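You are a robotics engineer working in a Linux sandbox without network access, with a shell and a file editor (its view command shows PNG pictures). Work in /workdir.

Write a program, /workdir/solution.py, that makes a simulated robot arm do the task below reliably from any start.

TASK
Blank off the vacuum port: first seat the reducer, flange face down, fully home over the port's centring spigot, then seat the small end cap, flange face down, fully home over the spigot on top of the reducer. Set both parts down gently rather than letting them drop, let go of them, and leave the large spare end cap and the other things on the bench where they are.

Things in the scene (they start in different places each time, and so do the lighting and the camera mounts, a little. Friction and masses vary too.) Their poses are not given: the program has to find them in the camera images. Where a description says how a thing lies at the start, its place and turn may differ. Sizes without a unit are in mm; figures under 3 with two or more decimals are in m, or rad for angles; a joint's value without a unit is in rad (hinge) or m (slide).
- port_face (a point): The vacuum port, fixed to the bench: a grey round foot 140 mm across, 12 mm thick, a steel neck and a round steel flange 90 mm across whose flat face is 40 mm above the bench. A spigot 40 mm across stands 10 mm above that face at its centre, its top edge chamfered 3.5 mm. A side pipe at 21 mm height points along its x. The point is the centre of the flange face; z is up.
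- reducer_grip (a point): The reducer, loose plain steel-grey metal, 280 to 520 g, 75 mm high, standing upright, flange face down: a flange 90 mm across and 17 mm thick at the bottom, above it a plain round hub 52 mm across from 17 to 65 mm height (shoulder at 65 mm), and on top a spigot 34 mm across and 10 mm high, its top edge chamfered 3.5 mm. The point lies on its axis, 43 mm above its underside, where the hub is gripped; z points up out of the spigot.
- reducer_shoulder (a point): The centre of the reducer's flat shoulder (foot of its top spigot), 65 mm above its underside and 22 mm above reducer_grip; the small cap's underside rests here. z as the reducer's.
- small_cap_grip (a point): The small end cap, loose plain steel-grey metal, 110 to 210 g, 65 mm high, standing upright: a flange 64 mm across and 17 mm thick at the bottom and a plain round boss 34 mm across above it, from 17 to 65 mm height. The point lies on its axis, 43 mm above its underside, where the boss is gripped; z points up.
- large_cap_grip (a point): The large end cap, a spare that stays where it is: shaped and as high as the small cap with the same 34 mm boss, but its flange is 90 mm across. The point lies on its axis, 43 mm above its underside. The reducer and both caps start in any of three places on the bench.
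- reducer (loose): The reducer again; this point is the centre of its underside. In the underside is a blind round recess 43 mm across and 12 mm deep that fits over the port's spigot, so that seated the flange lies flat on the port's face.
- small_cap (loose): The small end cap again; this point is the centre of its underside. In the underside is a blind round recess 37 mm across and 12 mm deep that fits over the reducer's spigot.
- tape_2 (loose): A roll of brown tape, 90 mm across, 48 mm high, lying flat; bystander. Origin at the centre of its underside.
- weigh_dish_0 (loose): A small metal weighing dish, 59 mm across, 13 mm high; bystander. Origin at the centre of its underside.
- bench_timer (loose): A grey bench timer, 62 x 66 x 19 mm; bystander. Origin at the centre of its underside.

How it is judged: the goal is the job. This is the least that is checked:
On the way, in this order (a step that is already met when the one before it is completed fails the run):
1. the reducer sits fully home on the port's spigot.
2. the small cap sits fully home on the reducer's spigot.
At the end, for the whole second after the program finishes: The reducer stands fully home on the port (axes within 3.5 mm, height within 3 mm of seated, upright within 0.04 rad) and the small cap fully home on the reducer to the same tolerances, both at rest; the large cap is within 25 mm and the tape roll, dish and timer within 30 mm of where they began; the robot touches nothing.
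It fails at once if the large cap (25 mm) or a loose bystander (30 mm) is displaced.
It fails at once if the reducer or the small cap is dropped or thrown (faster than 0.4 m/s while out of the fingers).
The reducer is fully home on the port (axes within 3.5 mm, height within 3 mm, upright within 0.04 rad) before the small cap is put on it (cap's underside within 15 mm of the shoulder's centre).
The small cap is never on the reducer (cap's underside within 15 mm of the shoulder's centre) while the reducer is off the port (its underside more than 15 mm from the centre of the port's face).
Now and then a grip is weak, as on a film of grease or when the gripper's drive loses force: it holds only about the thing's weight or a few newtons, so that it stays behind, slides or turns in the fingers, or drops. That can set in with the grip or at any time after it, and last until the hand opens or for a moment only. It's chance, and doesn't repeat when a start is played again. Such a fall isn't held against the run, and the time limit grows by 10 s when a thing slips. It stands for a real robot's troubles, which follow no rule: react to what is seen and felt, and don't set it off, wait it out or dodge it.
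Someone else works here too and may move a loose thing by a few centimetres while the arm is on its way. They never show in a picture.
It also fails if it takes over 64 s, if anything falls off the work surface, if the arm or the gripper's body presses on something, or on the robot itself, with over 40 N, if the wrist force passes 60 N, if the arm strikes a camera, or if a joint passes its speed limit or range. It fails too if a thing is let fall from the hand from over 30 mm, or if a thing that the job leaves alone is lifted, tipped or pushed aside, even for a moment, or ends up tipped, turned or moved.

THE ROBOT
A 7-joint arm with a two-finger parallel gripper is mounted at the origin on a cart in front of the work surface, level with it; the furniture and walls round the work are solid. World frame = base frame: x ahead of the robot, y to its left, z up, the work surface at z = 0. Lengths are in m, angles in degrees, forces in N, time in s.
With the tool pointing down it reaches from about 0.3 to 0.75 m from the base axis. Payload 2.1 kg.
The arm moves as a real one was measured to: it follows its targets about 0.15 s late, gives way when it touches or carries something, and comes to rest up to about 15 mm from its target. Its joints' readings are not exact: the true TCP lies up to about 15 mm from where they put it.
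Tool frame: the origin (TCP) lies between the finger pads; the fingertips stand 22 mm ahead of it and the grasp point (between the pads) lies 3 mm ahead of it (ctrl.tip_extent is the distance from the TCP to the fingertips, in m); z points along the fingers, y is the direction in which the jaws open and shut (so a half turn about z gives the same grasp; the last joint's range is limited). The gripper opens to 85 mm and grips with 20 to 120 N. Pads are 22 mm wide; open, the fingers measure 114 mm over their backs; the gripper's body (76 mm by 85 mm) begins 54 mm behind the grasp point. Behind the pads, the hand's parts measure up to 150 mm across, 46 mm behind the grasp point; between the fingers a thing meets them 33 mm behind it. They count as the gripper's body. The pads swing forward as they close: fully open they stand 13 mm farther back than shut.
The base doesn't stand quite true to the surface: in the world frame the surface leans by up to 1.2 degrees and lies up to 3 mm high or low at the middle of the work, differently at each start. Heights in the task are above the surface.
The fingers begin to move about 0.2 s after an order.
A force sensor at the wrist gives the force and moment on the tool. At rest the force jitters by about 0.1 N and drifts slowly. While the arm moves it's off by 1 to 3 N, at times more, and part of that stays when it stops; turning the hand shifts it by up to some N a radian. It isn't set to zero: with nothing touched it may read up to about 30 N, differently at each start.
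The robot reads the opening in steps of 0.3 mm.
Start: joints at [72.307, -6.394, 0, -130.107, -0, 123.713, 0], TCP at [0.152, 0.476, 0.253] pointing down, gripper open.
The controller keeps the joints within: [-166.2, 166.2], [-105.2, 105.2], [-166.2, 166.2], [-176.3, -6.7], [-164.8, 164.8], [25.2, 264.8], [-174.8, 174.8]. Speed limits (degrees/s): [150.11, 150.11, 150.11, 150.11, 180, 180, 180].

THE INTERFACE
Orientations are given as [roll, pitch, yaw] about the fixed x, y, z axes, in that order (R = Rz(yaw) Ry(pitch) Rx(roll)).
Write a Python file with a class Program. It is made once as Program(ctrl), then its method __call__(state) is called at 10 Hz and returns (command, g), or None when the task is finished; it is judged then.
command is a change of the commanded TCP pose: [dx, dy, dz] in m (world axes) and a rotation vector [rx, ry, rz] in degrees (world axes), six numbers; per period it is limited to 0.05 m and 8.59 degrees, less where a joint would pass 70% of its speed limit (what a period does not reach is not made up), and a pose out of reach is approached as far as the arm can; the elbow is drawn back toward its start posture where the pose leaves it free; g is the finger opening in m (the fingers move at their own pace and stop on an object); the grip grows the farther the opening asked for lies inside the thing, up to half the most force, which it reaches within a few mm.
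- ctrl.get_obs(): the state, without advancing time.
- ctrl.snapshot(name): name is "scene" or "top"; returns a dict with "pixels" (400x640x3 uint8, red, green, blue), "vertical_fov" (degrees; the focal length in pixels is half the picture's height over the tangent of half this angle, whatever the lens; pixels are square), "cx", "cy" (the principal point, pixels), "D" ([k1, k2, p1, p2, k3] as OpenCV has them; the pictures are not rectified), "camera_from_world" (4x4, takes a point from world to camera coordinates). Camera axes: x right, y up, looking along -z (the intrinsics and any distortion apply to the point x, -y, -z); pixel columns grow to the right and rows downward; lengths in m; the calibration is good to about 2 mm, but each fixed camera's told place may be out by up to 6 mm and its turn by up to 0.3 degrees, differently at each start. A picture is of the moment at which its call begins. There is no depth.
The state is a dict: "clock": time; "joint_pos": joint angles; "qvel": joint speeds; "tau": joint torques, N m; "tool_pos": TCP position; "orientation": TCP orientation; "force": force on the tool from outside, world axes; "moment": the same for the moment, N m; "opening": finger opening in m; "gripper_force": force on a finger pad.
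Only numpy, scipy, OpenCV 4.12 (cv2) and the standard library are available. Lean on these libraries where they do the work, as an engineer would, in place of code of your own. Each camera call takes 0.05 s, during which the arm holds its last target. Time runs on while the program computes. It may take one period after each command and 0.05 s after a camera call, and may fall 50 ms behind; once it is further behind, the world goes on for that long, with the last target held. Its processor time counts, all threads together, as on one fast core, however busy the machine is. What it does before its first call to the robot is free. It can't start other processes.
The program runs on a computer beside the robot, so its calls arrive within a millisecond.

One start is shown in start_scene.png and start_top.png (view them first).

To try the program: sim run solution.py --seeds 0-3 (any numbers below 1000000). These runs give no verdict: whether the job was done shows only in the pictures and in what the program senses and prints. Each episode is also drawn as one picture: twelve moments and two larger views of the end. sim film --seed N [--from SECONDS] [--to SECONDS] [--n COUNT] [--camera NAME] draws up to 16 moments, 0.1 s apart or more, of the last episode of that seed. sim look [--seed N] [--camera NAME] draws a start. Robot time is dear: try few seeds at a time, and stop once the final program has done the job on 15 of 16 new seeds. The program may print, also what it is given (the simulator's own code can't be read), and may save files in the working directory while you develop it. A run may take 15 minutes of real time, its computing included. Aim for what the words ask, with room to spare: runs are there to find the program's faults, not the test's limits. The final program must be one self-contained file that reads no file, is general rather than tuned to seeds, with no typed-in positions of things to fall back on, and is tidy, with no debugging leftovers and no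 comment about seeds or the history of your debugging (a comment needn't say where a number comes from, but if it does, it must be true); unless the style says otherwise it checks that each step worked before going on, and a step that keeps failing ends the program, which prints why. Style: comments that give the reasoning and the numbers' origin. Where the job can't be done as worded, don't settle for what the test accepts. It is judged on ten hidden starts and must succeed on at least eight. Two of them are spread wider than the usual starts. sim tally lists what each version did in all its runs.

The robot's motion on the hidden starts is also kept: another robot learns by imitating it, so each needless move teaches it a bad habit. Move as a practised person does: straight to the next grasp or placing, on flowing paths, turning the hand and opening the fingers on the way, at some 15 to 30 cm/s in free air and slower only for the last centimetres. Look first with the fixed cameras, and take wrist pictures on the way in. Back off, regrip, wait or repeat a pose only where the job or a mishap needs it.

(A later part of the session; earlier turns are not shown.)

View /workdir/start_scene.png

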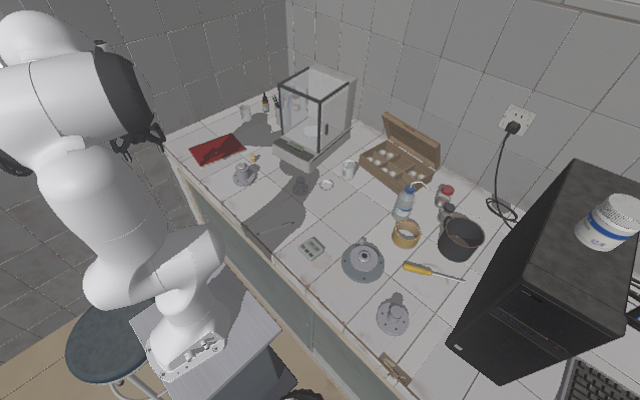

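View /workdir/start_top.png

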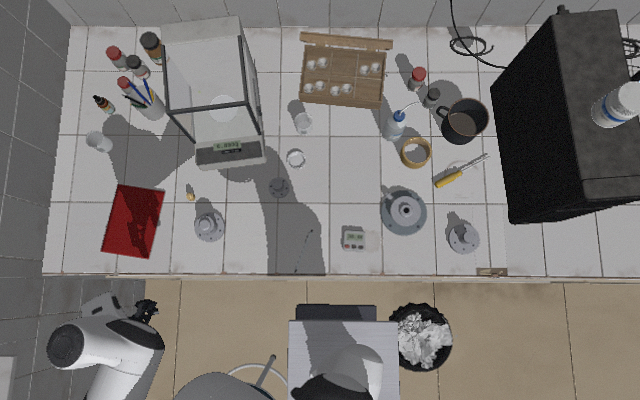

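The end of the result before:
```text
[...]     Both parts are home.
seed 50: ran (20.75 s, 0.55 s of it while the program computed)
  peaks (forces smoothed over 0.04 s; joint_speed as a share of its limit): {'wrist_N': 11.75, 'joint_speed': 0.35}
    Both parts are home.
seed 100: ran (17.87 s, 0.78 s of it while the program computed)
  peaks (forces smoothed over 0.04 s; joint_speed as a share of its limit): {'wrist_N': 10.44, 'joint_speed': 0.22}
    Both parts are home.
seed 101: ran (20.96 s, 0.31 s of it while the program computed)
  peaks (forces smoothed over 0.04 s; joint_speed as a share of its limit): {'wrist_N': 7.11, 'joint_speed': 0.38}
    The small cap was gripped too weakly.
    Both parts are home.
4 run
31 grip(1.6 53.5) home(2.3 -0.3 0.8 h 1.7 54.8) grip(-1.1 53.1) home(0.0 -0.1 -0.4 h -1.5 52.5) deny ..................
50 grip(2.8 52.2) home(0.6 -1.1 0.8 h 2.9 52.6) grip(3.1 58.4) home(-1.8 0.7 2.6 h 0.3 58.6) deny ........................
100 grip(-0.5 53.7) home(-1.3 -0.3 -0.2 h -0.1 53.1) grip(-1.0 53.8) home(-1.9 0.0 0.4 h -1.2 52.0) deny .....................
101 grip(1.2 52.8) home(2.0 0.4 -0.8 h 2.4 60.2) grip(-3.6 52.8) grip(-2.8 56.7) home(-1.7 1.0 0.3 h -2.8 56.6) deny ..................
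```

```bash
cd /workdir && cat p1.py p2.py | diff - solution.py && wc -l solution.py && cat p1.py
```

```bash
cd /workdir && cat p2.py
```

```text
1155 solution.py
"""Blank off the vacuum port: seat the reducer on the port, then the small cap on the reducer.

A recess finds its spigot from 5 mm off (1.5 mm of play and a 3.5 mm chamfer), but the
joint readings and the cameras' told poses are each out by two or three times that.  So
the program measures the hand in the same pictures as the parts, while it moves, and one
Kalman filter sorts the differences into camera, bench and joint errors.  What error is
left is felt at the spigot.  Units are m, rad, N and s unless a comment says otherwise.
"""
import itertools

import cv2
import numpy as np
from scipy.optimize import minimize
from scipy.spatial.transform import Rotation

UP = np.array([0.0, 0.0, 1.0])
PORT, REDUCER, CAP, SPARE = "port", "reducer", "small cap", "large cap"

# Each thing as a stack of cylinders (radius, bottom, top), sizes from the task.  A spigot
# ends half way up its chamfer, where its edge shows.  The thickness of the port's flange
# and its black bore are read off the pictures.
SHAPES = {
    PORT: [(0.070, 0, 0.012), (0.045, 0.028, 0.040), (0.020, 0.040, 0.048), (0.009, 0.050, 0.050)],
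    REDUCER: [(0.045, 0, 0.017), (0.026, 0.017, 0.065), (0.016, 0.065, 0.073)],
    CAP: [(0.032, 0, 0.017), (0.017, 0.017, 0.065)],
    SPARE: [(0.045, 0, 0.017), (0.017, 0.017, 0.065)],
}
RADIUS = {name: shape[0][0] for name, shape in SHAPES.items()}
HEIGHT = {PORT: 0.050, REDUCER: 0.075, CAP: 0.065, SPARE: 0.065}
FACE = {PORT: 0.040, REDUCER: 0.065}        # height of the face that the next part rests on
SEAT_OF = {REDUCER: PORT, CAP: REDUCER}
WIDTH = {REDUCER: 0.052, CAP: 0.034}        # where it is gripped
BOLT_CIRCLE = {REDUCER: 0.0355, CAP: 0.025, SPARE: 0.031}       # radii, measured in the pictures
SPIGOT = 0.010                              # height of either spigot
MIDDLE = 0.030                              # height of the middle of a thing's outline

# The arm is a Franka: its modified Denavit-Hartenberg rows (a, d, alpha in degrees), and
# the distance from joint 7 to the TCP that makes them agree with the reported TCP.
LINKS = [(0, 0.333, 0), (0, 0, -90), (0, 0.316, 90), (0.0825, 0, 90),
         (-0.0825, 0.384, -90), (0, 0, 90), (0.088, 0, 90)]
TOOL_LENGTH = 0.2584
HAND_LENGTH = TOOL_LENGTH - 0.107           # from the arm's flange
# The arm hides the hand from the top camera, but both cameras see the dark round cover on
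# top of the wrist.  Its centre (from joint 7's origin, in the frame of link 6), radius and
# outward slope are fitted to pictures.
COVER_PLACE, COVER_RADIUS, COVER_SLOPE = np.array([0.0, 0.0735, 0.0053]), 0.0335, 0.17


def norm(v):
    return np.linalg.norm(v, axis=-1)


def limited(v, size):
    """The vector v, shortened to the given size if it is longer."""
    return v * min(1.0, size / max(norm(v), 1e-12))


def ramp(x, low, high):
    return float(np.clip((x - low) / (high - low), 0, 1))


def grid(radius, step):
    """The points of a square lattice within a circle about the origin."""
    line = np.arange(-int(radius / step), int(radius / step) + 1) * step
    points = np.stack(np.meshgrid(line, line), -1).reshape(-1, 2)
    return points[norm(points) <= radius + 1e-9]


class Arm:
    """Forward kinematics: the joints' origins and axes, the tool frame, the wrist cover."""

    def __init__(self, angles):
        frame, place, origins, frames = np.eye(3), np.zeros(3), [], []
        turns = Rotation.from_euler("XZ", np.c_[np.radians([row[2] for row in LINKS]), angles])
        for (a, d, _), turn in zip(LINKS, turns.as_matrix()):
            place = place + a * frame[:, 0]
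            frame = frame @ turn
            place = place + d * frame[:, 2]
            origins.append(place)
            frames.append(frame)
        self.origins, self.axes, self.frame = np.array(origins), np.array(frames)[:, :, 2], frame
        self.tcp = place + TOOL_LENGTH * frame[:, 2]
        self.cover, self.cover_frame = place + frames[5] @ COVER_PLACE, frames[5]

    def flange(self):
        return self.tcp - HAND_LENGTH * self.frame[:, 2]

    def jacobian(self, point):
        return np.vstack([np.cross(self.axes, point - self.origins).T, self.axes.T])


def hand_solids(opening):
    """Corner points of the convex pieces of the hand, in the tool frame.

    The pivots and link lengths (mm) are those of a Robotiq 2F-85's four-bar fingers; the
    thicknesses are fitted to the hand's outline in pictures from all sides.
    """
    pad = 500 * opening
    root, drive = np.array([12.8, -79.0]), np.array([30.6, -85.5])
    knuckle = np.array([pad + 7.8, root[1] + np.sqrt(57.15 ** 2 - (pad - 5) ** 2)])
    heel = knuckle + [17.7, -6]
    span = heel - drive
    swing = np.arctan2(span[1], span[0]) - np.arccos(
        (31.7 ** 2 + span @ span - 47.7 ** 2) / (2 * 31.7 * norm(span)))
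    elbow = drive + 31.7 * np.array([np.cos(swing), np.sin(swing)])
    bars = [  # the two ends (y, z), half the thickness, half the width along x
        (knuckle + [-6.5, 9], knuckle + [-6.5, 43.5], 1.5, 11), (knuckle, knuckle + [3, 29], 3, 8),
        (knuckle, heel, 6.3, 6), (root, knuckle, 5.3, 14.4), (elbow, heel, 5.9, 11.9),
        (drive, elbow, 6.8, 3)]
    angles = np.arange(12) * np.pi / 6
    ring = np.c_[np.cos(angles), np.sin(angles)]
    solids = []
    for a, b, thick, wide in bars:
        side = np.vstack([a + thick * ring, b + thick * ring])
        bar = np.c_[np.repeat([wide, -wide], len(side)), np.tile(side, (2, 1))]
        solids += [bar, bar * [1, -1, 1]]
    palm = np.array([[9.3, 17, -51], [17, 33, -67], [17, 33, -90]])
    solids.append(np.vstack([palm * [i, j, 1] for i in (1, -1) for j in (1, -1)]))
    solids.append(np.c_[np.tile(37 * ring, (2, 1)), np.repeat([-106, -145], len(ring))])
    return [solid / 1000 for solid in solids]


# ------------------------------------------------------------------------------ vision

class Camera:
    """A snapshot's calibration, with its pose corrected by error = (shift, small turn)."""

    def __init__(self, shot, error):
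        told = np.asarray(shot["camera_from_world"], float)
        self.eye = -told[:3, :3].T @ told[:3, 3] + error[:3]
        self.turn = np.diag([1.0, -1.0, -1.0]) @ told[:3, :3] @ cv2.Rodrigues(error[3:])[0]
        self.focal = len(shot["pixels"]) / 2 / np.tan(np.radians(shot["vertical_fov"]) / 2)
        self.matrix = np.array([[self.focal, 0, shot["cx"]], [0, self.focal, shot["cy"]], [0, 0, 1]])
        self.lens = np.asarray(shot["D"], float)

    def project(self, points):
        local = (np.reshape(points, (-1, 3)) - self.eye) @ self.turn.T
        pixels = cv2.projectPoints(local, np.zeros(3), np.zeros(3), self.matrix, self.lens)[0]
        return pixels.reshape(np.shape(points)[:-1] + (2,))

    def slope(self, point):
        """Pixels per metre of a small move of the point, 2 x 3."""
        pixels = self.project(point + 1e-3 * np.eye(4, 3))
        return (pixels[:3] - pixels[3]).T / 1e-3


def thin_edges(pixels):
    """Edges at double resolution, as (cos, sin) of twice the angle of their normal.

    Steel may be lighter or darker than the bench, or differ only in tint, so an edge's sign
    is dropped and colour counts double.  Only crests are kept, and their strength levels
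    off at about 1 % of contrast a pixel, so a faint rim weighs as much as a hard shadow.
    """
    mix = np.float32([[0.33, 0.33, 0.33], [0.82, 0, -0.82], [0.47, -0.94, 0.47]])
    planes = cv2.split(cv2.transform(pixels.astype(np.float32), mix))
    image = cv2.merge([cv2.GaussianBlur(p, (0, 0), s) for p, s in zip(planes, (0.5, 1, 1))])
    image = cv2.resize(image, None, fx=2, fy=2, interpolation=cv2.INTER_CUBIC)
    gx, gy = cv2.Scharr(image, -1, 1, 0, scale=1 / 16), cv2.Scharr(image, -1, 0, 1, scale=1 / 16)
    xx, yy, xy = (cv2.transform(p, np.ones((1, 3), np.float32)) for p in (gx * gx, gy * gy, gx * gy))
    steep = np.sqrt(xx + yy)
    cos2, sin2 = (cv2.GaussianBlur(p, (0, 0), 1) for p in (xx - yy, 2 * xy))
    size, angle = cv2.cartToPolar(cos2, sin2)
    nx, ny = cv2.polarToCart(None, angle / 2)
    row, col = np.indices(steep.shape, np.float32)
    crest = ((steep >= cv2.remap(steep, col + nx, row + ny, cv2.INTER_LINEAR))
             & (steep >= cv2.remap(steep, col - nx, row - ny, cv2.INTER_LINEAR)))
    contrast = np.maximum(steep / (image[..., 0] + 20) - 0.004, 0)      # less the sensor's noise
    weight = crest * contrast / (contrast + 0.012) / (size + 1e-9)
    # The factor 2.75 gives a blurred crest its height back.
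    return 2.75 * cv2.GaussianBlur(cv2.merge([cos2 * weight, sin2 * weight]), (0, 0), 1.1)


def dark_edges(pixels):
    """Edges of the darkest things at double resolution, as vectors from dark to light."""
    value = cv2.GaussianBlur(pixels.max(2).astype(np.float32), (0, 0), 0.5)
    value = cv2.resize(value, None, fx=2, fy=2, interpolation=cv2.INTER_CUBIC)
    gx, gy = cv2.Scharr(value, -1, 1, 0, scale=1 / 16), cv2.Scharr(value, -1, 0, 1, scale=1 / 16)
    near = np.ones((7, 7), np.uint8)
    black, light = np.percentile(value[::4, ::4], [3, 90])
    darkness = np.clip(1.2 - 2 * (cv2.erode(value, near) - black) / (light - black + 1), 0, 1)
    weight = (darkness / (cv2.dilate(cv2.magnitude(gx, gy), near) + 4)).astype(np.float32)
    return cv2.merge([gx * weight, gy * weight])


class Patch:
    """An edge field of the part of a picture that lies within a margin of some pixels."""

    def __init__(self, pixels, around, margin, edges):
        size = np.array(pixels.shape[1::-1])
        self.low = np.clip(around.min(0) - margin - 4, 0, size - 8).astype(int)
        high = np.clip(around.max(0) + margin + 5, self.low + 8, size).astype(int)
        self.field = edges(pixels[self.low[1]:high[1], self.low[0]:high[0]])

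    def scores(self, points, normals, shifts):
        """How well an outline lies on the edges at each shift: 1 is perfect, 0 is chance."""
        at = np.float32(2 * shifts)[:, None] + np.float32(2 * (points - self.low) + 0.5)
        found = cv2.remap(self.field, at, None, cv2.INTER_LINEAR).reshape(len(shifts), -1)
        return np.einsum("ij,j", found, np.float32(normals).ravel()) / len(points)

    def best(self, points, normals, shifts):
        """The best of the shifts, refined to a tenth of a pixel, and its score."""
        fine = shifts[self.scores(points, normals, shifts).argmax()] + grid(0.7, 0.1)
        scores = self.scores(points, normals, fine)
        return fine[scores.argmax()], float(scores.max())


def outline(camera, name, base, axis=UP, step=0.003):
    """The edges of a thing that a camera sees: pixels, and normals as thin_edges has them."""
    frame = Rotation.from_rotvec(lean(axis)).as_matrix()
    eye = (camera.eye - base) @ frame
    bearing, slant = np.arctan2(eye[1], eye[0]), norm(eye[:2]) / norm(eye)
    points, tangents = [], []
    for radius, bottom, top in SHAPES[name]:
        a = bearing + np.linspace(0, 2 * np.pi, int(2 * np.pi * radius / step), endpoint=False)
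        ring, along = radius * np.c_[np.cos(a), np.sin(a), 0 * a], np.c_[-np.sin(a), np.cos(a), 0 * a]
        foot = np.cos(a - bearing) * (top - bottom) * slant > 0.004     # over a pixel from the rim
        points += [ring + top * UP, ring[foot] + bottom * UP]
        tangents += [along, along[foot]]
        heights = np.linspace(bottom, top, int(1.5 * (top - bottom) * slant / step) + 2)[1:-1]
        for side in (radius, -radius):
            points.append(side * along[0] + heights[:, None] * UP)
            tangents.append(np.tile(UP, (len(heights), 1)))
    points, tangents = np.vstack(points), np.vstack(tangents)

    # Drop the points whose ray to the eye passes through one of the cylinders.
    run = (eye - points)[:, :2] / (eye - points)[:, 2:]
    nearest = -(points[:, :2] * run).sum(1) / ((run * run).sum(1) + 1e-12)
    shown = np.ones(len(points), bool)
    for radius, bottom, top in SHAPES[name]:
        rise = np.clip(nearest, np.maximum(bottom - points[:, 2], 0), top - points[:, 2])
        shown &= (top < points[:, 2] + 1e-6) | (norm(points[:, :2] + rise[:, None] * run) > radius - 3e-4)
    points, tangents = base + points[shown] @ frame.T, tangents[shown] @ frame.T
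    pixels = camera.project(points)
    along = camera.project(points + 1e-3 * tangents) - pixels
    twice = 2 * np.arctan2(along[:, 0], -along[:, 1])
    return pixels, np.c_[np.cos(twice), np.sin(twice)]


def lean(axis):
    """The rotation vector that takes the vertical to the given unit vector."""
    side = np.array([-axis[1], axis[0], 0])
    return side * np.arctan2(norm(side), axis[2]) / max(norm(side), 1e-12)


class Picture:
    """A snapshot, with the robot drawn into it as the world model has it at that moment."""

    def __init__(self, name, shot, world, opening):
        self.name, self.shot, self.pixels = name, shot, shot["pixels"]
        self.camera = camera = Camera(shot, world.x[SLOT[name]])
        self.arm = arm = world.arm()
        solids = hand_solids(opening)
        corners = camera.project(arm.tcp + np.vstack(solids) @ arm.frame.T)
        self.hand = [cv2.convexHull(np.float32(part))[:, 0]
                     for part in np.split(corners, np.cumsum([len(s) for s in solids])[:-1])]
        # The links as capsules, sized to cover them in the pictures.  The one across the
        # wrist is joint 6's housing; the last ends at the flange.
        shoulder, elbow, wrist, head = arm.origins[[1, 3, 5, 6]]
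        housing = wrist + 0.045 * np.cross(arm.frame[:, 2], head - wrist) / norm(head - wrist)
        self.behind_arm = np.zeros(self.pixels.shape[:2], np.uint8)
        for a, b, radius in ((shoulder, arm.origins[2], 0.075), (arm.origins[2], elbow, 0.09),
                             (elbow, wrist, 0.06), (wrist, housing, 0.048), (housing, head, 0.048),
                             (arm.cover, head + 0.08 * arm.frame[:, 2], 0.052)):
            ends = camera.project(np.array([a, b])).round().astype(int).tolist()
            width = 2 * radius * camera.focal / norm((a + b) / 2 - camera.eye)
            cv2.line(self.behind_arm, ends[0], ends[1], 1, int(width))
        self.behind_robot = self.behind_arm.copy()
        for hull in self.hand:
            cv2.fillConvexPoly(self.behind_robot, np.int32(hull.round()), 1)
        spare = 3 if name == "scene" else 29    # from above, the forearm's bulge and a bracket stick out
        self.behind_robot = cv2.dilate(self.behind_robot, np.ones((spare, spare), np.uint8))

    @staticmethod
    def clear_of(mask, points):
        """Which of the points lie in the picture and off the mask."""
        return cv2.remap(mask, np.float32(points)[None], None, cv2.INTER_NEAREST, borderValue=1)[0] == 0

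    def outline(self, name, base, axis):
        """A thing's outline less what the robot hides, or None if too little is left."""
        points, normals = outline(self.camera, name, base, axis)
        shown = self.clear_of(self.behind_robot, points)
        least = 1 / 3 if self.name == "scene" else 0.8      # from above, any rim fits a mere arc
        return (points[shown], normals[shown]) if shown.mean() > least else None

    def hand_outline(self):
        """Points and outward normals of the hand's silhouette, drawn eight times enlarged."""
        corners = np.vstack(self.hand)
        low = corners.min(0) - 3
        mask = np.zeros(np.int32(8 * (corners.max(0) + 3 - low))[::-1], np.uint8)
        for hull in self.hand:
            cv2.fillConvexPoly(mask, np.int32(128 * (hull - low)), 1, shift=4)
        points, normals = [], []
        for contour in cv2.findContours(mask, cv2.RETR_LIST, cv2.CHAIN_APPROX_NONE)[0]:
            if cv2.contourArea(contour) > 10 * 64:      # gaps under 10 pixels blur away
                line = contour[:, 0] / 8
                along = (np.roll(line, -5, 0) - np.roll(line, 5, 0))[::8]
                points.append(line[::8] + low)
                normals.append(along[:, ::-1] * [-1, 1] / (norm(along)[:, None] + 1e-9))
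        return np.vstack(points), np.vstack(normals)

    def find_hand(self, radius):
        """Shift and score of the hand's outline, sought within a radius in pixels."""
        points, normals = self.hand_outline()
        shown = self.clear_of(self.behind_arm, points)
        if shown.mean() < 0.25:
            return None, 0.0
        patch = Patch(self.pixels, points, radius + 4, dark_edges)
        return patch.best(points[shown], normals[shown], grid(radius, 0.8))

    def find_cover(self, radius):
        """The same for the rim of the wrist's cover."""
        a = np.linspace(0, 2 * np.pi, 60, endpoint=False)
        ring = np.c_[np.cos(a) * np.cos(COVER_SLOPE), -np.cos(a) * np.sin(COVER_SLOPE), np.sin(a)]
        points = self.camera.project(self.arm.cover + COVER_RADIUS * ring @ self.arm.cover_frame.T)
        along = np.roll(points, -1, 0) - np.roll(points, 1, 0)
        normals = along[:, ::-1] * [1, -1] / norm(along).mean()
        return Patch(self.pixels, points, radius + 4, dark_edges).best(points, normals, grid(radius, 0.8))


def survey(top, scene):
    """Find the port and the three parts: {name: {camera: pixel of its middle}}, or None.

    The top view proposes places all over the bench within the arm's reach and the scene
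    view, which shows the side walls, seconds them.  The large cap's outline also fits the
    reducer, so the names are dealt out together, for the best total without overlaps.
    """
    tile = 30           # an outline changes little over so many steps of 4.5 mm
    xs, ys = 0.25 + 0.0045 * np.arange(4 * tile), 0.0045 * np.arange(-4 * tile, 4 * tile)
    places = np.stack(np.meshgrid(xs, ys, [0.0], indexing="ij"), -1)[:, :, 0]
    middles = top.camera.project(places + MIDDLE * UP)
    patches = {view.name: Patch(view.pixels, view.camera.project(places[::17, ::17].reshape(-1, 3)),
                                25, thin_edges) for view in (top, scene)}

    def peaks(name, count):
        chart = np.zeros(places.shape[:2], np.float32)
        for i, j in itertools.product(range(0, len(xs), tile), range(0, len(ys), tile)):
            centre, block = (i + tile // 2, j + tile // 2), np.s_[i:i + tile, j:j + tile]
            chart[block] = patches["top"].scores(
                *outline(top.camera, name, places[centre], step=0.007),
                middles[block].reshape(-1, 2) - middles[centre]).reshape(tile, tile)
        chart[norm(places) > 0.75] = -1
        for _ in range(count):
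            j, i = cv2.minMaxLoc(chart)[3]
            cv2.circle(chart, (j, i), 10, -1, -1)
            yield places[i, j]

    grey = np.log(np.float32(cv2.cvtColor(top.pixels, cv2.COLOR_RGB2GRAY)) + 20)
    specks = cv2.morphologyEx(grey, cv2.MORPH_BLACKHAT, np.ones((3, 3), np.uint8))

    def holes(place, radius):
        """How plainly six dark bolt holes show, 0 to 1.  The dish and the tape have none."""
        a = np.linspace(0, 2 * np.pi, 90, endpoint=False)
        ring = top.camera.project(place + np.c_[radius * np.cos(a), radius * np.sin(a), 0 * a + 0.017])
        dark = cv2.remap(specks, np.float32(ring).reshape(6, 15, 2), None, cv2.INTER_LINEAR)
        by_turn = np.median(dark, 0)
        return ramp(by_turn.max() - np.median(by_turn), 0.05, 0.2)

    def rated(name, place):
        total, seen = 0.0, {}
        for view, doubt in ((top, 0.010), (scene, 0.025)):      # the two cameras' errors add up
            middle = place + MIDDLE * UP
            slope = view.camera.slope(middle)[:, :2]
            shift, score = patches[view.name].best(*outline(view.camera, name, place),
                                                   grid(doubt, 0.002) @ slope.T)
            total, seen[view.name] = total + score / 2, view.camera.project(middle) + shift
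            place = place + np.append(np.linalg.solve(slope, shift), 0)
            if view is top and name in BOLT_CIRCLE:
                total += 0.2 * holes(place, BOLT_CIRCLE[name])
        return total, name, place, seen

    wide = list(peaks(REDUCER, 10))
    proposed = {PORT: peaks(PORT, 2), REDUCER: wide, SPARE: wide, CAP: peaks(CAP, 14)}
    options = [sorted((rated(name, place) for place in found), key=lambda o: -o[0])[:4]
               for name, found in proposed.items()]
    deals = [deal for deal in itertools.product(*options)
             if all(norm(a[2] - b[2]) > RADIUS[a[1]] + RADIUS[b[1]] - 0.015
                    for a, b in itertools.combinations(deal, 2))]
    best = max(deals, key=lambda deal: sum(option[0] for option in deal), default=None)
    if best is None or min(option[0] for option in best) < SEEN:
        return None
    return {name: seen for _, name, _, seen in best}


def bench_marks(views):
    """Pairs of pixels at which the two cameras see the same mark, mostly a joint of tiles.

    Both pictures are redrawn as plans of the bench.  What lies flat on it then differs by
    one homography, and what stands up from it does not fit.
    """
    cell, half, reach = 0.002, 10, 5
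    plan = np.stack(np.meshgrid(np.arange(0.26, 0.9, cell), np.arange(-0.5, 0.62, cell), [0.0],
                                indexing="ij"), -1)[:, :, 0]
    plans = []
    for view in views:
        coarse = view.camera.project(cv2.resize(plan, None, fx=1 / 8, fy=1 / 8))
        pixels = cv2.resize(np.float32(coarse), plan.shape[1::-1])
        plans.append(cv2.remap(np.float32(view.pixels[..., 1]), pixels, None, cv2.INTER_CUBIC))
    plans = [cv2.GaussianBlur(p, (0, 0), 1) - cv2.GaussianBlur(p, (0, 0), 4) for p in plans]
    rim = half + reach
    corners = cv2.goodFeaturesToTrack(np.tanh(plans[0] / 10)[rim:-rim, rim:-rim], 200, 0.05, 12, blockSize=7)
    pairs = []
    for corner in [] if corners is None else corners[:, 0] + rim:
        mark, area = (cv2.getRectSubPix(p, (2 * r + 1,) * 2, corner) for p, r in zip(plans, (half, rim)))
        match = cv2.matchTemplate(area, mark, cv2.TM_CCOEFF_NORMED)
        _, score, _, at = cv2.minMaxLoc(cv2.resize(match, None, fx=9, fy=9, interpolation=cv2.INTER_LANCZOS4))
        if score > 0.7:
            pairs.append([corner, corner + (np.array(at) - 4) / 9 - reach])
    if len(pairs) < 10:
        return []
    pairs = np.array(pairs)
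    flat = cv2.findHomography(pairs[:, 0], pairs[:, 1], cv2.RANSAC, 0.0015 / cell)[1].ravel() > 0
    places = plan[0, 0] + np.insert(cell * pairs[flat, :, ::-1], 2, 0, axis=2)
    return [(pair[0], [view.camera.project(place) for view, place in zip(views, pair)]) for pair in places]


def furniture(top):
    """Places (x, y) under big dark things such as the computer, which count as tall."""
    plan = np.stack(np.meshgrid(np.arange(0.3, 0.9, 0.008), np.arange(-0.62, 0.55, 0.008), [0.0],
                                indexing="ij"), -1)[:, :, 0]
    value = cv2.remap(top.pixels.max(2), np.float32(top.camera.project(plan)), None, cv2.INTER_LINEAR)
    dark = np.uint8(value < 0.35 * np.median(value))        # a shadow keeps over half the light
    return plan[cv2.morphologyEx(dark, cv2.MORPH_OPEN, np.ones((7, 7), np.uint8)) > 0, :2]


# ------------------------------------------------------------------------- world model

# The filter's unknowns and their standard deviations before any picture: about half of
# the bounds that the task gives.
PRIORS = {
    "scene": [0.003] * 3 + [0.0025] * 3,    # error of a camera's place and turn
    "top": [0.003] * 3 + [0.0025] * 3,
    "bench": [0.002, 0.010, 0.010],         # height in the middle of the reach, slopes
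    "joints": [0.006] * 7,                  # offsets that put the TCP some 7 mm out
    "flex": [0.001] * 3,                    # the TCP's error that offsets don't explain
    "held": [0.0] * 3,                      # the held part's underside in the tool frame
    **{name: [1.0] * 3 for name in SHAPES},     # the centre of each thing's underside
    "mark": [1.0] * 3,                      # a mark on the bench, one after the other
}
SLOT = {name: slice(end - len(prior), end) for (name, prior), end
        in zip(PRIORS.items(), itertools.accumulate(map(len, PRIORS.values())))}
MID_REACH = np.array([0.5, 0.0, 0.0])
SEEN = 0.28         # a part's outline scores 0.4 to 0.7 on the part, under 0.2 on bare tiles


class World:
    """An iterated Kalman filter.  Measurements are given as functions of its state x."""

    def __init__(self):
        spread = np.concatenate(list(PRIORS.values()))
        self.x, self.cov = np.zeros(len(spread)), np.diag(spread ** 2)
        for name in SHAPES:
            self.x[SLOT[name]] = MID_REACH      # only where the iteration begins
        self.readings = None

    def read_joints(self, degrees):
        readings = np.radians(degrees)
        if self.readings is not None:           # the flex may change by 2 mm over a radian
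            self.doubt("flex", 0.002 * np.sqrt(norm((readings - self.readings)[:6])))
        self.readings = readings

    def doubt(self, slot, spread):
        self.cov[SLOT[slot], SLOT[slot]] += np.eye(3) * np.square(spread)

    def arm(self, x=None):
        x = self.x if x is None else x
        arm = Arm(self.readings + x[SLOT["joints"]])
        arm.tcp, arm.cover = arm.tcp + x[SLOT["flex"]], arm.cover + x[SLOT["flex"]]
        return arm

    def on_tool(self, offset, x=None):
        arm = self.arm(x)
        return arm.tcp + arm.frame @ offset

    def held(self, x=None, height=0.0):
        """A point on the axis of the part in the hand."""
        x = self.x if x is None else x
        return self.on_tool(x[SLOT["held"]] - height * UP, x)

    def place(self, name):
        return self.x[SLOT[name]].copy()

    def normal(self):
        tilted = np.append(-self.x[SLOT["bench"]][1:], 1)
        return tilted / norm(tilted)

    def face(self, name, x=None):
        return (self.x if x is None else x)[SLOT[name]] + FACE[name] * self.normal()

    def over_bench(self, point, x=None):
        bench = (self.x if x is None else x)[SLOT["bench"]]
        return point[2] - bench @ np.append(1, (point - MID_REACH)[:2])

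    def linearised(self, function, x, slots):
        value = np.atleast_1d(function(x))
        slope = np.zeros((len(value), len(x)))
        for i in np.r_[tuple(SLOT[slot] for slot in slots)]:
            nudged = x.copy()
            nudged[i] += 1e-5
            slope[:, i] = (function(nudged) - value) / 1e-5
        return value, slope

    def measure(self, function, slots, value, noise, rounds=1):
        """Take in that function(x) = value, unless it is over four deviations off."""
        x = self.x
        for _ in range(rounds):
            expected, slope = self.linearised(function, x, slots)
            surprise = value - expected - slope @ (self.x - x)
            trust = np.linalg.inv(slope @ self.cov @ slope.T + np.eye(len(expected)) * np.square(noise))
            gain = self.cov @ slope.T @ trust
            x = self.x + gain @ surprise
        if surprise @ trust @ surprise > 16:
            return False
        cov = self.cov - gain @ slope @ self.cov
        self.x, self.cov = x, (cov + cov.T) / 2
        return True

    def define(self, slot, function, slots, noise):
        """Set an unknown to a function of others, so that it shares their errors."""
        value, slope = self.linearised(function, self.x, slots)
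        carry = np.eye(len(self.x))
        carry[SLOT[slot]] = slope
        self.x[SLOT[slot]], self.cov = value, carry @ self.cov @ carry.T
        self.doubt(slot, noise)

    def see(self, view, point, slots, pixel, noise, rounds=1):
        """Take in that point(x) shows at a pixel."""
        return self.measure(lambda x: Camera(view.shot, x[SLOT[view.name]]).project(point(x)),
                            (view.name, *slots), pixel, noise, rounds)

    def see_thing(self, view, name, pixel, noise, axis=None):
        middle = MIDDLE * (self.normal() if axis is None else axis)
        return self.see(view, lambda x: x[SLOT[name]] + middle, [name], pixel, noise, rounds=4)

    def stand_on_bench(self, name):
        self.measure(lambda x: self.over_bench(x[SLOT[name]], x), (name, "bench"), 0, 0.0003, rounds=2)

    def see_mark(self, views, place, pixels):
        self.define("mark", lambda x: place, ["mark"], 0.05)
        self.stand_on_bench("mark")
        for view, pixel in zip(views, pixels):
            self.see(view, lambda x: x[SLOT["mark"]], ["mark"], pixel, 0.3)
```

```text


def search(views, world, name, around):
    """Find a part that has fallen near a place and may stand askew or on something else.

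    Returns the centre of its underside and its axis, or None if both views don't agree.
    """
    top, scene = views
    box = np.append(around[:2], 0) + list(itertools.product((-0.16, 0.16), (-0.16, 0.16), (0, 0.15)))
    patches = [Patch(view.pixels, view.camera.project(box), 15, thin_edges) for view in views]

    def axis_of(tilt):
        return Rotation.from_rotvec([*tilt, 0]).apply(UP)

    def scores(index, middles, tilt):
        """The score at each of the middles, by the outline as it looks at their mean."""
        camera, mean, axis = views[index].camera, middles.mean(0), axis_of(tilt)
        return patches[index].scores(*outline(camera, name, mean - MIDDLE * axis, axis, 0.005),
                                     camera.project(middles) - camera.project(mean))

    def vacant(middles):
        """The part can't be inside the bench or another thing, whose edges would fit it too."""
        free = np.array([world.over_bench(m) for m in middles]) > MIDDLE - 0.006
        for other in SHAPES.keys() - {name}:
            away = middles - world.place(other)
            for radius, _, height in SHAPES[other]:
                free &= (norm(away[:, :2]) > radius + 0.02) | (away[:, 2] > height + 0.012)
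        return free

    def misfit(pose):
        return -sum(scores(i, pose[None, :3], pose[3:])[0] for i in (0, 1))

    level = np.insert(around[:2] + grid(0.16, 0.004), 2, 0.05, axis=1)
    guesses = []
    for tilt in grid(0.6, 0.2):
        chart = scores(0, level, tilt)
        for _ in range(4):      # follow each peak's ray down from the top camera
            peak = level[chart.argmax()]
            ray = (top.camera.eye - peak) / (top.camera.eye - peak)[2]
            middles = peak + np.arange(-0.03, 0.1, 0.002)[:, None] * ray
            total = (chart.max() + scores(1, middles, tilt)) * vacant(middles)
            guesses.append((total.max(), np.r_[middles[total.argmax()], tilt]))
            chart[norm(level - peak) < 0.02] = -1
    steps = np.eye(6, 5) * [0.002, 0.002, 0.003, 0.1, 0.1]
    fits = [minimize(misfit, pose, method="Nelder-Mead", options={"initial_simplex": pose + steps, "maxfev": 80})
            for _, pose in sorted(guesses, key=lambda guess: -guess[0])[:5]]
    pose = min(fits, key=lambda fit: fit.fun).x
    each = [scores(i, pose[None, :3], pose[3:])[0] for i in (0, 1)]
    if min(each) < SEEN or np.mean(each) < 0.37:        # other round things reach about 0.35
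        return None
    return pose[:3] - MIDDLE * axis_of(pose[3:]), axis_of(pose[3:])


# ------------------------------------------------------------------------------ motion

CRUISE, CLIMB, CREEP = 0.26, 0.20, 0.028    # across, up and down, onto a spigot
ACCELERATION = 0.55
INNERMOST = 0.38    # nearer the base the elbow and wrist fold up and have to whirl
HEADROOM = 0.020    # kept over whatever is passed
DOWN = Rotation.from_euler("x", np.pi)


def rotation_of(pose):
    """A pose is x, y, z, the hand's lean about x and y, and its yaw."""
    return Rotation.from_rotvec([pose[3], pose[4], 0]) * Rotation.from_euler("z", pose[5]) * DOWN


def pose_of(arm):
    tilt = lean(-arm.frame[:, 2])
    ahead = Rotation.from_rotvec(-tilt).apply(arm.frame[:, 0])
    return np.r_[arm.tcp, tilt[:2], np.arctan2(ahead[1], ahead[0])]


class Servo:
    """Leads a wanted pose smoothly to a goal, and shapes the command so the arm follows it.

    The arm is a spring pulled against joint friction, which leaves it up to a centimetre
    and two degrees behind.  The command leads by the stretch that friction will take, and
    a trim takes out what is left: the gap between the arm and an ideal, merely late, arm.
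    """

    # These match logged free moves to about 1.3 mm: the springs in the joints and at the
    # flange, the joints' dry and viscous friction, and the delay and lag of the response.
    JOINT_SPRINGS, FLANGE_SPRINGS = np.diag([40, 30, 50, 25, 35, 25, 10]), np.diag([840] * 3 + [18] * 3)
    DRY = np.array([1.1, 1.3, 1.3, 0.9, 0.9, 0.95, 0.6])
    VISCOUS = np.array([1.8, 5.6, 2.0, 4.3, 2.1, 1.1, 0.3])
    DELAY, DAMPING, INERTIA = 0.075, 0.093, 0.01
    MOST_TRIM = np.array([0.05] * 3 + [0.08] * 3)       # a few times what it comes to
    ACROSS, HEIGHT, LEAN, YAW = slice(0, 2), slice(2, 3), slice(3, 5), slice(5, 6)

    def __init__(self, pose, clock):
        self.wanted, self.speed, self.trim = pose.copy(), np.zeros(6), np.zeros(6)
        self.ideal, self.ideal_speed = pose.copy(), np.zeros(6)
        self.sliding = np.zeros(7)      # the way each joint is being driven, -1 to 1
        self.clock, self.sent, self.aims = clock, pose.copy(), [(-np.inf, pose.copy())]

    def step(self, goal, arm, state, now, across=CRUISE, down=CLIMB, free=True):
        """The next command.  In contact (not free) the trim is held, or it would push ever harder."""
        for t in np.arange(self.clock + 0.005, state["clock"], 0.01):
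            aim = next(aim for sent, aim in reversed(self.aims) if sent < t - self.DELAY)
            self.ideal_speed += 0.01 * (aim - self.ideal - self.DAMPING * self.ideal_speed) / self.INERTIA
            self.ideal += 0.01 * self.ideal_speed
        self.clock = state["clock"]

        dt = float(np.clip(now - self.aims[-1][0], 0.1, 0.17))      # a picture lengthens a period
        up_or_down = CLIMB if goal[2] > self.wanted[2] else down
        for part, top, rate in ((self.ACROSS, across, ACCELERATION), (self.HEIGHT, up_or_down, ACCELERATION),
                                (self.LEAN, 0.4, 1.5), (self.YAW, 0.5, 1.2)):
            way = goal[part] - self.wanted[part]
            # The speed from which four fifths of the acceleration stop it at the goal.
            braking = np.sqrt(1.6 * rate * norm(way) + (0.4 * rate * dt) ** 2) - 0.4 * rate * dt
            self.speed[part] += limited(limited(way / dt, min(top, braking)) - self.speed[part], rate * dt)
        self.wanted = self.wanted + self.speed * dt

        if free:
            gain = 0.6 / (1 + (norm(self.ideal_speed[:3]) / 0.2) ** 2)      # the model is rougher at speed
            self.trim += gain * (self.ideal - pose_of(arm) - self.trim)
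            self.trim = np.clip(self.trim, -self.MOST_TRIM, self.MOST_TRIM)

        # The joints' speeds: what the move needs, and the elbow's own drift.
        at_tcp, at_flange = arm.jacobian(arm.tcp), arm.jacobian(arm.flange())
        rates = np.radians(state["qvel"])
        rates = rates + np.linalg.pinv(at_tcp) @ (self.speed - at_tcp @ rates)
        # It takes 0.005 rad, some 2 mm, to swing the lead, so the goal's jitter doesn't, and
        # it fades in a joint that should stand still, which would otherwise creep on.
        self.sliding = np.clip(self.sliding + (rates / 0.005 - 1.5 * self.sliding) * dt, -1, 1)
        springs = self.JOINT_SPRINGS + at_flange.T @ self.FLANGE_SPRINGS @ at_flange
        lead = at_tcp @ np.linalg.solve(springs, self.DRY * self.sliding + self.VISCOUS * rates)

        self.aims.append((now, self.wanted + self.trim))
        last, self.sent = self.sent, self.wanted + self.trim + lead
        # What the controller cuts off a step over 50 mm is lost, so it is kept for the next one.
        self.sent[:3] = last[:3] + limited(self.sent[:3] - last[:3], 0.048)
        turn = rotation_of(self.sent) * rotation_of(last).inv()
        return np.r_[self.sent[:3] - last[:3], turn.as_rotvec(degrees=True)]


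# -------------------------------------------------------------------------------- task

# The TCP is held 54 mm above a part's underside.  The fingertips then clear the flange by
# over 15 mm, and the reducer's top stays 9 mm short of the palm.
GRIP_HEIGHT = 0.054
PLAY = 0.033        # the open fingers' room round a part: for the reducer, all there is
TOUCH = 4.0         # just over the force sensor's error in motion
PRESS = 16.0        # enough for the chamfer to push the arm aside, a quarter of the wrist's limit
WEAK = 25.0         # a sound grip puts 60 N on a pad
ATTEMPTS = 5        # for each part


class Mishap(Exception):
    """A step went wrong and the part has to be taken again; if lost, found again first."""

    def __init__(self, part, what, lost=True):
        super().__init__(f"The {part} {what}.")
        self.part, self.lost = part, lost


class GiveUp(Exception):
    """The job can't be finished."""


class Program:
    def __init__(self, ctrl):
        cv2.setNumThreads(1)        # all threads' time counts, so more of them gain nothing
        self.ctrl, self.world, self.script = ctrl, World(), self.job()
        self.state = self.servo = self.furniture = self.scene_eye = None
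        self.opening = 0.085
        self.holding = None
        self.grip_tilt = 0.0        # of the held part about the jaws' axis, which they don't square
        self.askew = {}             # the axes of parts that don't stand on the bench
        self.strayed = {}           # parts seen once at a new place, not yet confirmed
        self.home = {}              # the seated parts, and how many pictures in a row deny it
        self.free = None            # what the force sensor read last with nothing touched
        self.last_known = {}        # where to look for a part after a mishap
        self.ceiling = None         # the height from which the empty hand sets out
        self.pictures = 0

    def __call__(self, state):
        self.read(state)
        try:
            return next(self.script, None)
        except GiveUp as reason:
            print(f"Stopped: {reason}.")
            return None

    def job(self):
        self.look_round()
        self.servo = Servo(self.pose(), self.state["clock"])
        self.ceiling = self.pose()[2]
        mishaps = {REDUCER: 0, CAP: 0}
        while True:
            try:
                for name in (REDUCER, CAP):
                    if name not in self.home:
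                        yield from self.pick(name)
                        yield from self.carry(name)
                        yield from self.seat(name)
                        yield from self.let_go()
                yield from self.stand_clear(check=CAP)
                print("Both parts are home.")
                return
            except Mishap as mishap:
                print(mishap)
                self.home.pop(mishap.part, None)
                mishaps[mishap.part] += 1
                last = mishaps[mishap.part] == ATTEMPTS
                if mishap.lost or last:
                    yield from self.let_go()
                    yield from self.stand_clear()
                if last:
                    raise GiveUp(f"the {mishap.part} could not be seated in {ATTEMPTS} attempts") from None
                if mishap.lost:
                    yield from self.find_again(mishap.part)

    # --- sensing

    def read(self, state):
        self.state = state
        self.world.read_joints(state["joint_pos"])

    def pose(self):
        return pose_of(self.world.arm())

    def wrench(self):
        return np.r_[self.state["force"], self.state["moment"]]

    def load(self):
        return self.wrench() - self.free

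    def axis(self, name):
        return self.askew.get(name, self.world.normal())

    def picture(self, camera):
        self.read(self.ctrl.get_obs())
        return Picture(camera, self.ctrl.snapshot(camera), self.world, self.state["opening"])

    def look_round(self):
        for _ in range(3):
            views = [self.picture("top"), self.picture("scene")]
            found = survey(*views)
            if found:
                break
        else:
            raise GiveUp("the port and the three parts are not all to be seen")
        self.furniture, self.scene_eye = furniture(views[0]), views[1].camera.eye
        for name, pixels in found.items():
            for view in views:
                self.world.see_thing(view, name, pixels[view.name], 0.2)
            self.world.stand_on_bench(name)
        # The bench's slope decides how high a part taken from it is over its seat, and four
        # things nearly in a row don't tell it well enough.
        views = [Picture(view.name, view.shot, self.world, self.opening) for view in views]
        for place, pixels in bench_marks(views):
            self.world.see_mark(views, place, pixels)

    def glance(self, camera=None):
        """Take a picture on the way, every third from the top, and find the robot in it."""
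        self.pictures += 1
        view, world = self.picture(camera or ("scene" if self.pictures % 3 else "top")), self.world
        marks = [(view.find_cover, lambda x: world.arm(x).cover, 0.45, 0.8)]
        if view.name == "scene":
            marks.append((view.find_hand, lambda x: world.on_tool(-0.05 * UP, x), 0.35, 0.5))
        # The noise given is well above the scatter, as like pictures repeat like errors.
        drawn = world.x.copy()
        for find, point, least, noise in marks:
            shift, score = find(10)
            if score > least:
                world.see(view, point, ("joints", "flex"), view.camera.project(point(drawn)) + shift, noise)
        return view

    def watch_bench(self, view, name):
        """Follow a standing part, which someone may move by a few centimetres."""
        world, base = self.world, self.world.place(name)
        edges = view.outline(name, base, world.normal())
        if edges is None or name in self.askew:
            return
        middle = base + MIDDLE * world.normal()
        slope, moves = view.camera.slope(middle)[:, :2], grid(0.075, 0.0025)
        for other in SHAPES.keys() - {name}:
            moves = moves[norm(moves + (base - world.place(other))[:2]) > RADIUS[other] + 0.015]
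        patch = Patch(view.pixels, edges[0], 0.08 * norm(slope).max(), thin_edges)
        shift, here = patch.best(*edges, grid(0.003, 0.001) @ slope.T)

        # Judge the best place anywhere near by the outline as it shows there.
        move = np.append(np.linalg.solve(slope, patch.best(*edges, moves @ slope.T)[0]), 0)
        moved = view.outline(name, base + move, world.normal()) if norm(move) > 0.006 else None
        rest, there = patch.best(*moved, grid(1, 0.5)) if moved else (None, 0.0)
        before = self.strayed.pop(name, None)
        if there > max(SEEN, here + 0.1):
            if before is None or norm(move - before) > 0.006:
                self.strayed[name] = move
                return
            world.doubt(name, 0.1)
            world.see_thing(view, name, view.camera.project(middle + move) + rest, 0.4)
            world.stand_on_bench(name)
        elif here > SEEN:
            world.see_thing(view, name, view.camera.project(middle) + shift, 0.7)

    def watch_held(self, view, name):
        """Measure where the part sits in the fingers; a weak grip lets it slide along them."""
        world, axis = self.world, -view.arm.frame @ [np.sin(self.grip_tilt), 0, np.cos(self.grip_tilt)]
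        base = world.held()
< truncated lines 303-338 >
...ere - 0.1, 0.2) else 0
        if self.home[name] == 3:
            raise Mishap(name, "is not home after its release")
        if here > 0.45:
            world.see_thing(view, name, view.camera.project(seat + MIDDLE * world.normal()) + shift, 0.5)

    # --- moving

    def command(self, goal, **how):
        now = self.ctrl.get_obs()["clock"]
        return self.servo.step(goal, self.world.arm(), self.state, now, **how), self.opening

    def travel(self, goal, down=CLIMB):
        """One step of a flowing path: up from where it is, over what is in the way, down."""
        world, here = self.world, self.servo.wanted
        way = goal[:2] - here[:2]
        if self.holding:
            hang, girth = world.x[SLOT["held"]][2], RADIUS[self.holding] + 0.01
        else:
            hang, girth = self.ctrl.tip_extent - 0.006, 0.06    # open pads stand farther back
        # Bystanders aren't located, so the whole bench counts as being as high as the tape roll.
        hurdles = [(here[2] - world.over_bench(here[:3]) + 0.048, 0.0)]
        for name in SHAPES.keys() - {self.holding}:
            to, reach = world.place(name)[:2] - here[:2], RADIUS[name] + girth
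            if norm(to - way * np.clip(to @ way / (way @ way + 1e-9), 0, 1)) < reach:
                hurdles.append((world.place(name)[2] + HEIGHT[name], max(norm(to) - reach, 0)))
        safe, across = goal[2], CRUISE
        for top, room in hurdles:
            safe = max(safe, top + hang + HEADROOM - 0.4 * room)    # stay low until it is near
            climb = top + hang + HEADROOM - here[2]
            if climb > 0:           # don't get there before the climb is done
                across = min(across, room / (0.2 + climb / CLIMB) + CRUISE * ramp(climb, HEADROOM, 0))
        away = ramp(norm(way), 0.005, 0.012)
        # An empty hand that starts high sinks on a slope; a part is carried low, so that it
        # stays on its feet should it fall.
        arc = min(0.3 * norm(way), 0.01 if self.holding else max(0.01, self.ceiling - safe))
        via = goal.copy()
        via[2] += away * (safe + arc - goal[2])
        inner, nearest = min(INNERMOST, norm(goal[:2])), -here[:2] @ way / (way @ way + 1e-9)
        if 0 < nearest < 1 and norm(here[:2] + nearest * way) < inner:     # skirt the base on a tangent
            side = np.sign(here[0] * way[1] - here[1] * way[0])
            heading = np.arctan2(-here[1], -here[0]) - side * np.arcsin(min(inner / norm(here[:2]), 1))
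            via[:2] = here[:2] + norm(way) * np.array([np.cos(heading), np.sin(heading)])
        return self.command(via, across=max(across, 0.04 * (1 - away)), down=down)

    def yaw_at(self, place):
        """The yaw that shows the scene camera the part between the two fingers."""
        return float(np.clip(np.arctan2(*(place - self.scene_eye)[1::-1]), 0.35, 1.0))

    def grasp_pose(self, name):
        world, axis, base = self.world, self.axis(name), self.world.place(name)

        def cost(yaw):
            """Turn from the best view only as far as it takes to keep the hand off neighbours."""
            jaws = np.array([-np.sin(yaw), np.cos(yaw)]) * [[1], [-1]]
            backs = base[:2] + (self.opening / 2 + 0.015) * jaws
            room = min(norm(backs - world.place(other)[:2]).min() - SHAPES[other][1][0]
                       for other in SHAPES.keys() - {name})
            # Higher up, the knuckles stand out, and so does a bracket 45 degrees round the wrist.
            bracket = 0.09 * np.array([np.cos(yaw - np.pi / 4), np.sin(yaw - np.pi / 4)])
            widest = base[:2] + np.vstack([(self.opening / 2 + 0.033) * jaws, bracket])
            room = norm(widest[:, None] - self.furniture).min(initial=room)
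            return max(0.04 - room, 0) + 0.01 * abs(yaw - self.yaw_at(base))

        yaw = min(self.yaw_at(base) + np.linspace(-0.9, 0.9, 13), key=cost)
        return np.r_[base + GRIP_HEIGHT * axis, lean(axis)[:2], yaw]

    def seat_pose(self, name, gap):
        """The pose that puts the held part square over its seat, a gap above home."""
        world, home = self.world, self.world.face(SEAT_OF[name])
        pose = np.r_[home + gap * world.normal(), lean(world.normal())[:2], self.yaw_at(home)]
        pose[3:5] -= self.grip_tilt * rotation_of(pose).apply([0, 1, 0])[:2]
        pose[:3] -= rotation_of(pose).apply(world.x[SLOT["held"]])
        return pose

    def from_home(self, name):
        return self.world.held() - self.world.face(SEAT_OF[name])

    def check_grip(self, name):
        self.last_known[name] = self.world.held()
        if self.state["opening"] < WIDTH[name] - 0.004:
            self.holding = None
            raise Mishap(name, "has slipped out of the fingers")

    # --- the steps of the job

    def pick(self, name):
        world, self.free, deadline = self.world, self.wrench(), self.state["clock"] + 12
        self.opening = WIDTH[name] + PLAY
        while True:
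            view = self.glance("scene" if self.strayed else None)
            for part in (name, SPARE, CAP)[:3 if name == REDUCER else 2]:
                if norm(world.place(part) - world.place(name)) < 0.17:      # itself and neighbours
                    self.watch_bench(view, part)
            if name == CAP:
                self.watch_home(view, REDUCER)
            goal, axis = self.grasp_pose(name), self.axis(name)
            off, self.last_known[name] = self.pose() - goal, world.place(name)
            # The fingers start 0.2 s late, so they are told to close as the hand arrives.
            if norm(off[:2]) < 0.005 and abs(off[2]) < 0.007 and name not in self.strayed:
                break
            if self.state["clock"] > deadline:
                raise Mishap(name, "could not be reached")
            if off[2] > 0.045 or norm(off[:2]) > 0.1:
                self.free = self.wrench()
            elif self.load()[2] > 12:
                raise Mishap(name, "was not clear for the fingers")
            above = self.servo.wanted[2] - goal[2]
            goal[:2] += axis[:2] / axis[2] * np.clip(above, 0, 0.04)        # come in along its axis
            if name in self.strayed:
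                goal[2] += min(above, 0.06)
            yield self.travel(goal, down=0.03 + 2.0 * max(above, 0))

        self.opening = WIDTH[name] - 0.008      # far enough inside for the full grip
        for _ in range(15):
            before = self.state["opening"]
            yield self.command(goal, free=False)
            if self.state["opening"] < WIDTH[name] + 0.003 and before - self.state["opening"] < 0.002:
                break
        if abs(self.state["opening"] - WIDTH[name]) > 0.003:
            raise Mishap(name, "was not caught squarely")
        self.note_held(name)

    def note_held(self, name):
        world, axis = self.world, self.axis(name)

        def in_tool(x):
            """The jaws centre the part between them and leave its other two coordinates."""
            arm = world.arm(x)
            return (x[SLOT[name]] - arm.tcp) @ arm.frame * [1, 0, 1]

        world.define("held", in_tool, (name, "joints", "flex"), [0.001, 0.0003, 0.0005])
        self.holding, self.grip_tilt = name, np.arcsin(-axis @ world.arm().frame[:, 0])

    def carry(self, name):
        """Bring the part to just over its spigot, without stopping if it is in line by then."""
        taken, hang, deadline = self.pose(), self.world.x[SLOT["held"]][2], self.state["clock"] + 7
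        while True:
            self.watch_held(self.glance(), name)
            self.check_grip(name)
            # Later on the seat is the nearest place known to be free, so then it is best to go on.
            if norm((self.servo.wanted - taken)[:2]) < 0.015 and (
                    self.state["gripper_force"] < WEAK or self.world.x[SLOT["held"]][2] > hang + 0.012):
                yield from self.put_back(name, taken)
                raise Mishap(name, "was gripped too weakly", lost=False)
            off, goal = self.from_home(name), self.seat_pose(name, SPIGOT + 0.002)
            if off[2] > 0.035 or norm(off[:2]) > 0.015:
                self.free = self.wrench()
            if self.load()[2] > TOUCH + 2:      # early, if the part has slid in the fingers unseen
                return
            if self.servo.wanted[2] < goal[2] + 0.007 and norm(off[:2]) < 0.0032:
                return
            if self.state["clock"] > deadline:
                return
            yield self.travel(goal, down=CREEP + 2.5 * max(self.servo.wanted[2] - goal[2] - 0.012, 0))

    def put_back(self, name, taken):
        """Set the part down where it was taken, and open the fingers."""
        self.free = self.wrench()
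        for _ in range(25):
            self.check_grip(name)
            if self.pose()[2] < taken[2] + 0.002 and self.servo.speed[2] <= 0 or self.load()[2] > 2 * TOUCH:
                break
            yield self.command(taken, down=CREEP + 2.0 * max(self.servo.wanted[2] - taken[2], 0))
        self.world.doubt(name, [0.003, 0.003, 0])
        yield from self.let_go()

    def seat(self, name):
        """Lower the part, and while it lands on top of the spigot, step it toward home.

        Where it stops tells which: home is 10 mm lower, and the height is good to about 3 mm.
        """
        goal = self.seat_pose(name, 0)
        for steps_left in (3, 2, 1, 0):
            load = yield from self.lower(name, goal)
            if load is None:
                self.note_home(name)
                return
            if self.from_home(name)[2] > SPIGOT + 0.005:
                raise Mishap(name, "has slid in the fingers, so only a look can tell if it is home")
            if not steps_left:
                raise Mishap(name, "would not go over its spigot")

            # The recess's rim rests on the spigot on the side to which the part must go, at
            # least 5 mm.  The moment about the part's underside tells which side that is; the
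            # sensor's own, going by logged contacts, is about the origin of joint 7.
            moment = load[3:] + np.cross(self.world.arm().origins[6] - self.world.held(), load[:3])
            aim = self.from_home(name) + np.append(limited(np.array([-moment[1], moment[0]]), 0.006), 0.004)
            goal = self.seat_pose(name, 0) + np.r_[aim, 0, 0, 0]
            for period in range(12):
                self.check_grip(name)
                if period > 5 and norm((self.from_home(name) - aim)[:2]) < 0.0015:
                    break
                yield self.command(goal, free=period > 2)

    def lower(self, name, goal):
        """Creep down until the part is stopped.  Returns None if that is home, else the load."""
        gap, stuck = self.from_home(name)[2], []
        for _ in range(40):
            self.check_grip(name)
            load, before, gap = self.load(), gap, self.from_home(name)[2]
            if gap > SPIGOT + 0.003 and norm(load[:3]) < TOUCH:
                self.free = self.free + 0.4 * load
            stopped = load[2] > TOUCH and before - gap < 0.0008
            # Weak fingers can't push: they slide on down the part once it stands.
            if gap < 0.0055 and stopped or gap < -0.005 and self.state["gripper_force"] < WEAK:
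                return None
            stuck = stuck + [load] if stopped else []
            if len(stuck) == 7:
                return np.mean(stuck[-3:], 0)
            goal[2] = self.servo.wanted[2] - 0.1 * CREEP * np.clip(1 - load[2] / PRESS, -0.5, 1)
            yield self.command(goal, free=gap > SPIGOT - 0.002 and load[2] < TOUCH / 2)
        raise Mishap(name, "did not come to rest on its seat")

    def note_home(self, name):
        """Being home ties the hand to the seat, and the part to both, within the play."""
        world, seat = self.world, SEAT_OF[name]
        if abs(self.from_home(name)[2]) > 0.003:        # more than the estimate errs: it has slid
            world.doubt("held", [0, 0, 0.02])
        world.define(name, lambda x: world.face(seat, x), [seat], [0.0009, 0.0009, 0.0001])
        world.measure(lambda x: world.held(x) - x[SLOT[name]], ("joints", "flex", "held", name), 0, 0.0008)
        self.home[name] = 0

    def let_go(self):
        """Stop pushing, and open the fingers until they are well off the part."""
        name, self.holding, goal = self.holding, None, self.pose()
        self.opening = WIDTH[name] + PLAY if name else 0.085
        # The height at which the fingertips are 20 mm over this part, or over any on the bench.
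        self.ceiling = goal[2] + 0.055 if name else goal[2] - self.world.over_bench(goal[:3]) + 0.11
        if not name:
            goal = self.servo.wanted.copy()
        for _ in range(10):
            if self.state["opening"] > self.opening - 0.025:
                break
            yield self.command(goal, free=False)

    def stand_clear(self, check=None):
        """Rise off the part and come to rest, which takes five periods with their pictures."""
        goal = self.servo.wanted.copy()
        goal[2] = max(goal[2], self.ceiling)
        for period in range(5):
            view = self.glance("scene")
            if check and period:
                self.watch_home(view, check)
            yield self.command(goal)

    def find_again(self, name):
        """Locate a part after a mishap.  It may even have ended up home."""
        world, around = self.world, self.last_known[name]
        base, view = world.place(name), self.picture("scene")
        edges = view.outline(name, base, world.normal())
        if edges and abs(world.over_bench(base)) < 0.003:      # most often it has just stayed behind
            shift, score = Patch(view.pixels, edges[0], 6, thin_edges).best(*edges, grid(5, 0.6))
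            if score > SEEN + 0.07:
                self.askew.pop(name, None)
                world.doubt(name, 0.02)
                world.see_thing(view, name, view.camera.project(base + MIDDLE * world.normal()) + shift, 0.3)
                world.stand_on_bench(name)
                return

        # It takes both cameras, so swing the arm aside, away from the scene camera.
        bearing = np.arctan2(around[1], around[0]) + 0.6
        aside = np.array([0.45 * np.cos(bearing), 0.45 * np.sin(bearing), 0.2, 0, 0, self.servo.wanted[5]])
        while norm((self.servo.wanted - aside)[:3]) > 0.002:
            self.glance()
            yield self.travel(aside)
        found = search([self.picture("top"), self.picture("scene")], world, name, around)
        if found is None:
            raise GiveUp(f"the {name} has fallen over or out of sight")
        base, axis = found
        world.define(name, lambda x: base, [name], 0.0015)
        self.askew[name] = axis
        if abs(world.over_bench(base)) < 0.004 and norm(axis - world.normal()) < 0.1:
            del self.askew[name]
            world.stand_on_bench(name)
        if norm(base - world.face(SEAT_OF[name])) < 0.004:      # a miss is 5 mm aside and higher
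            self.home[name] = 0
```

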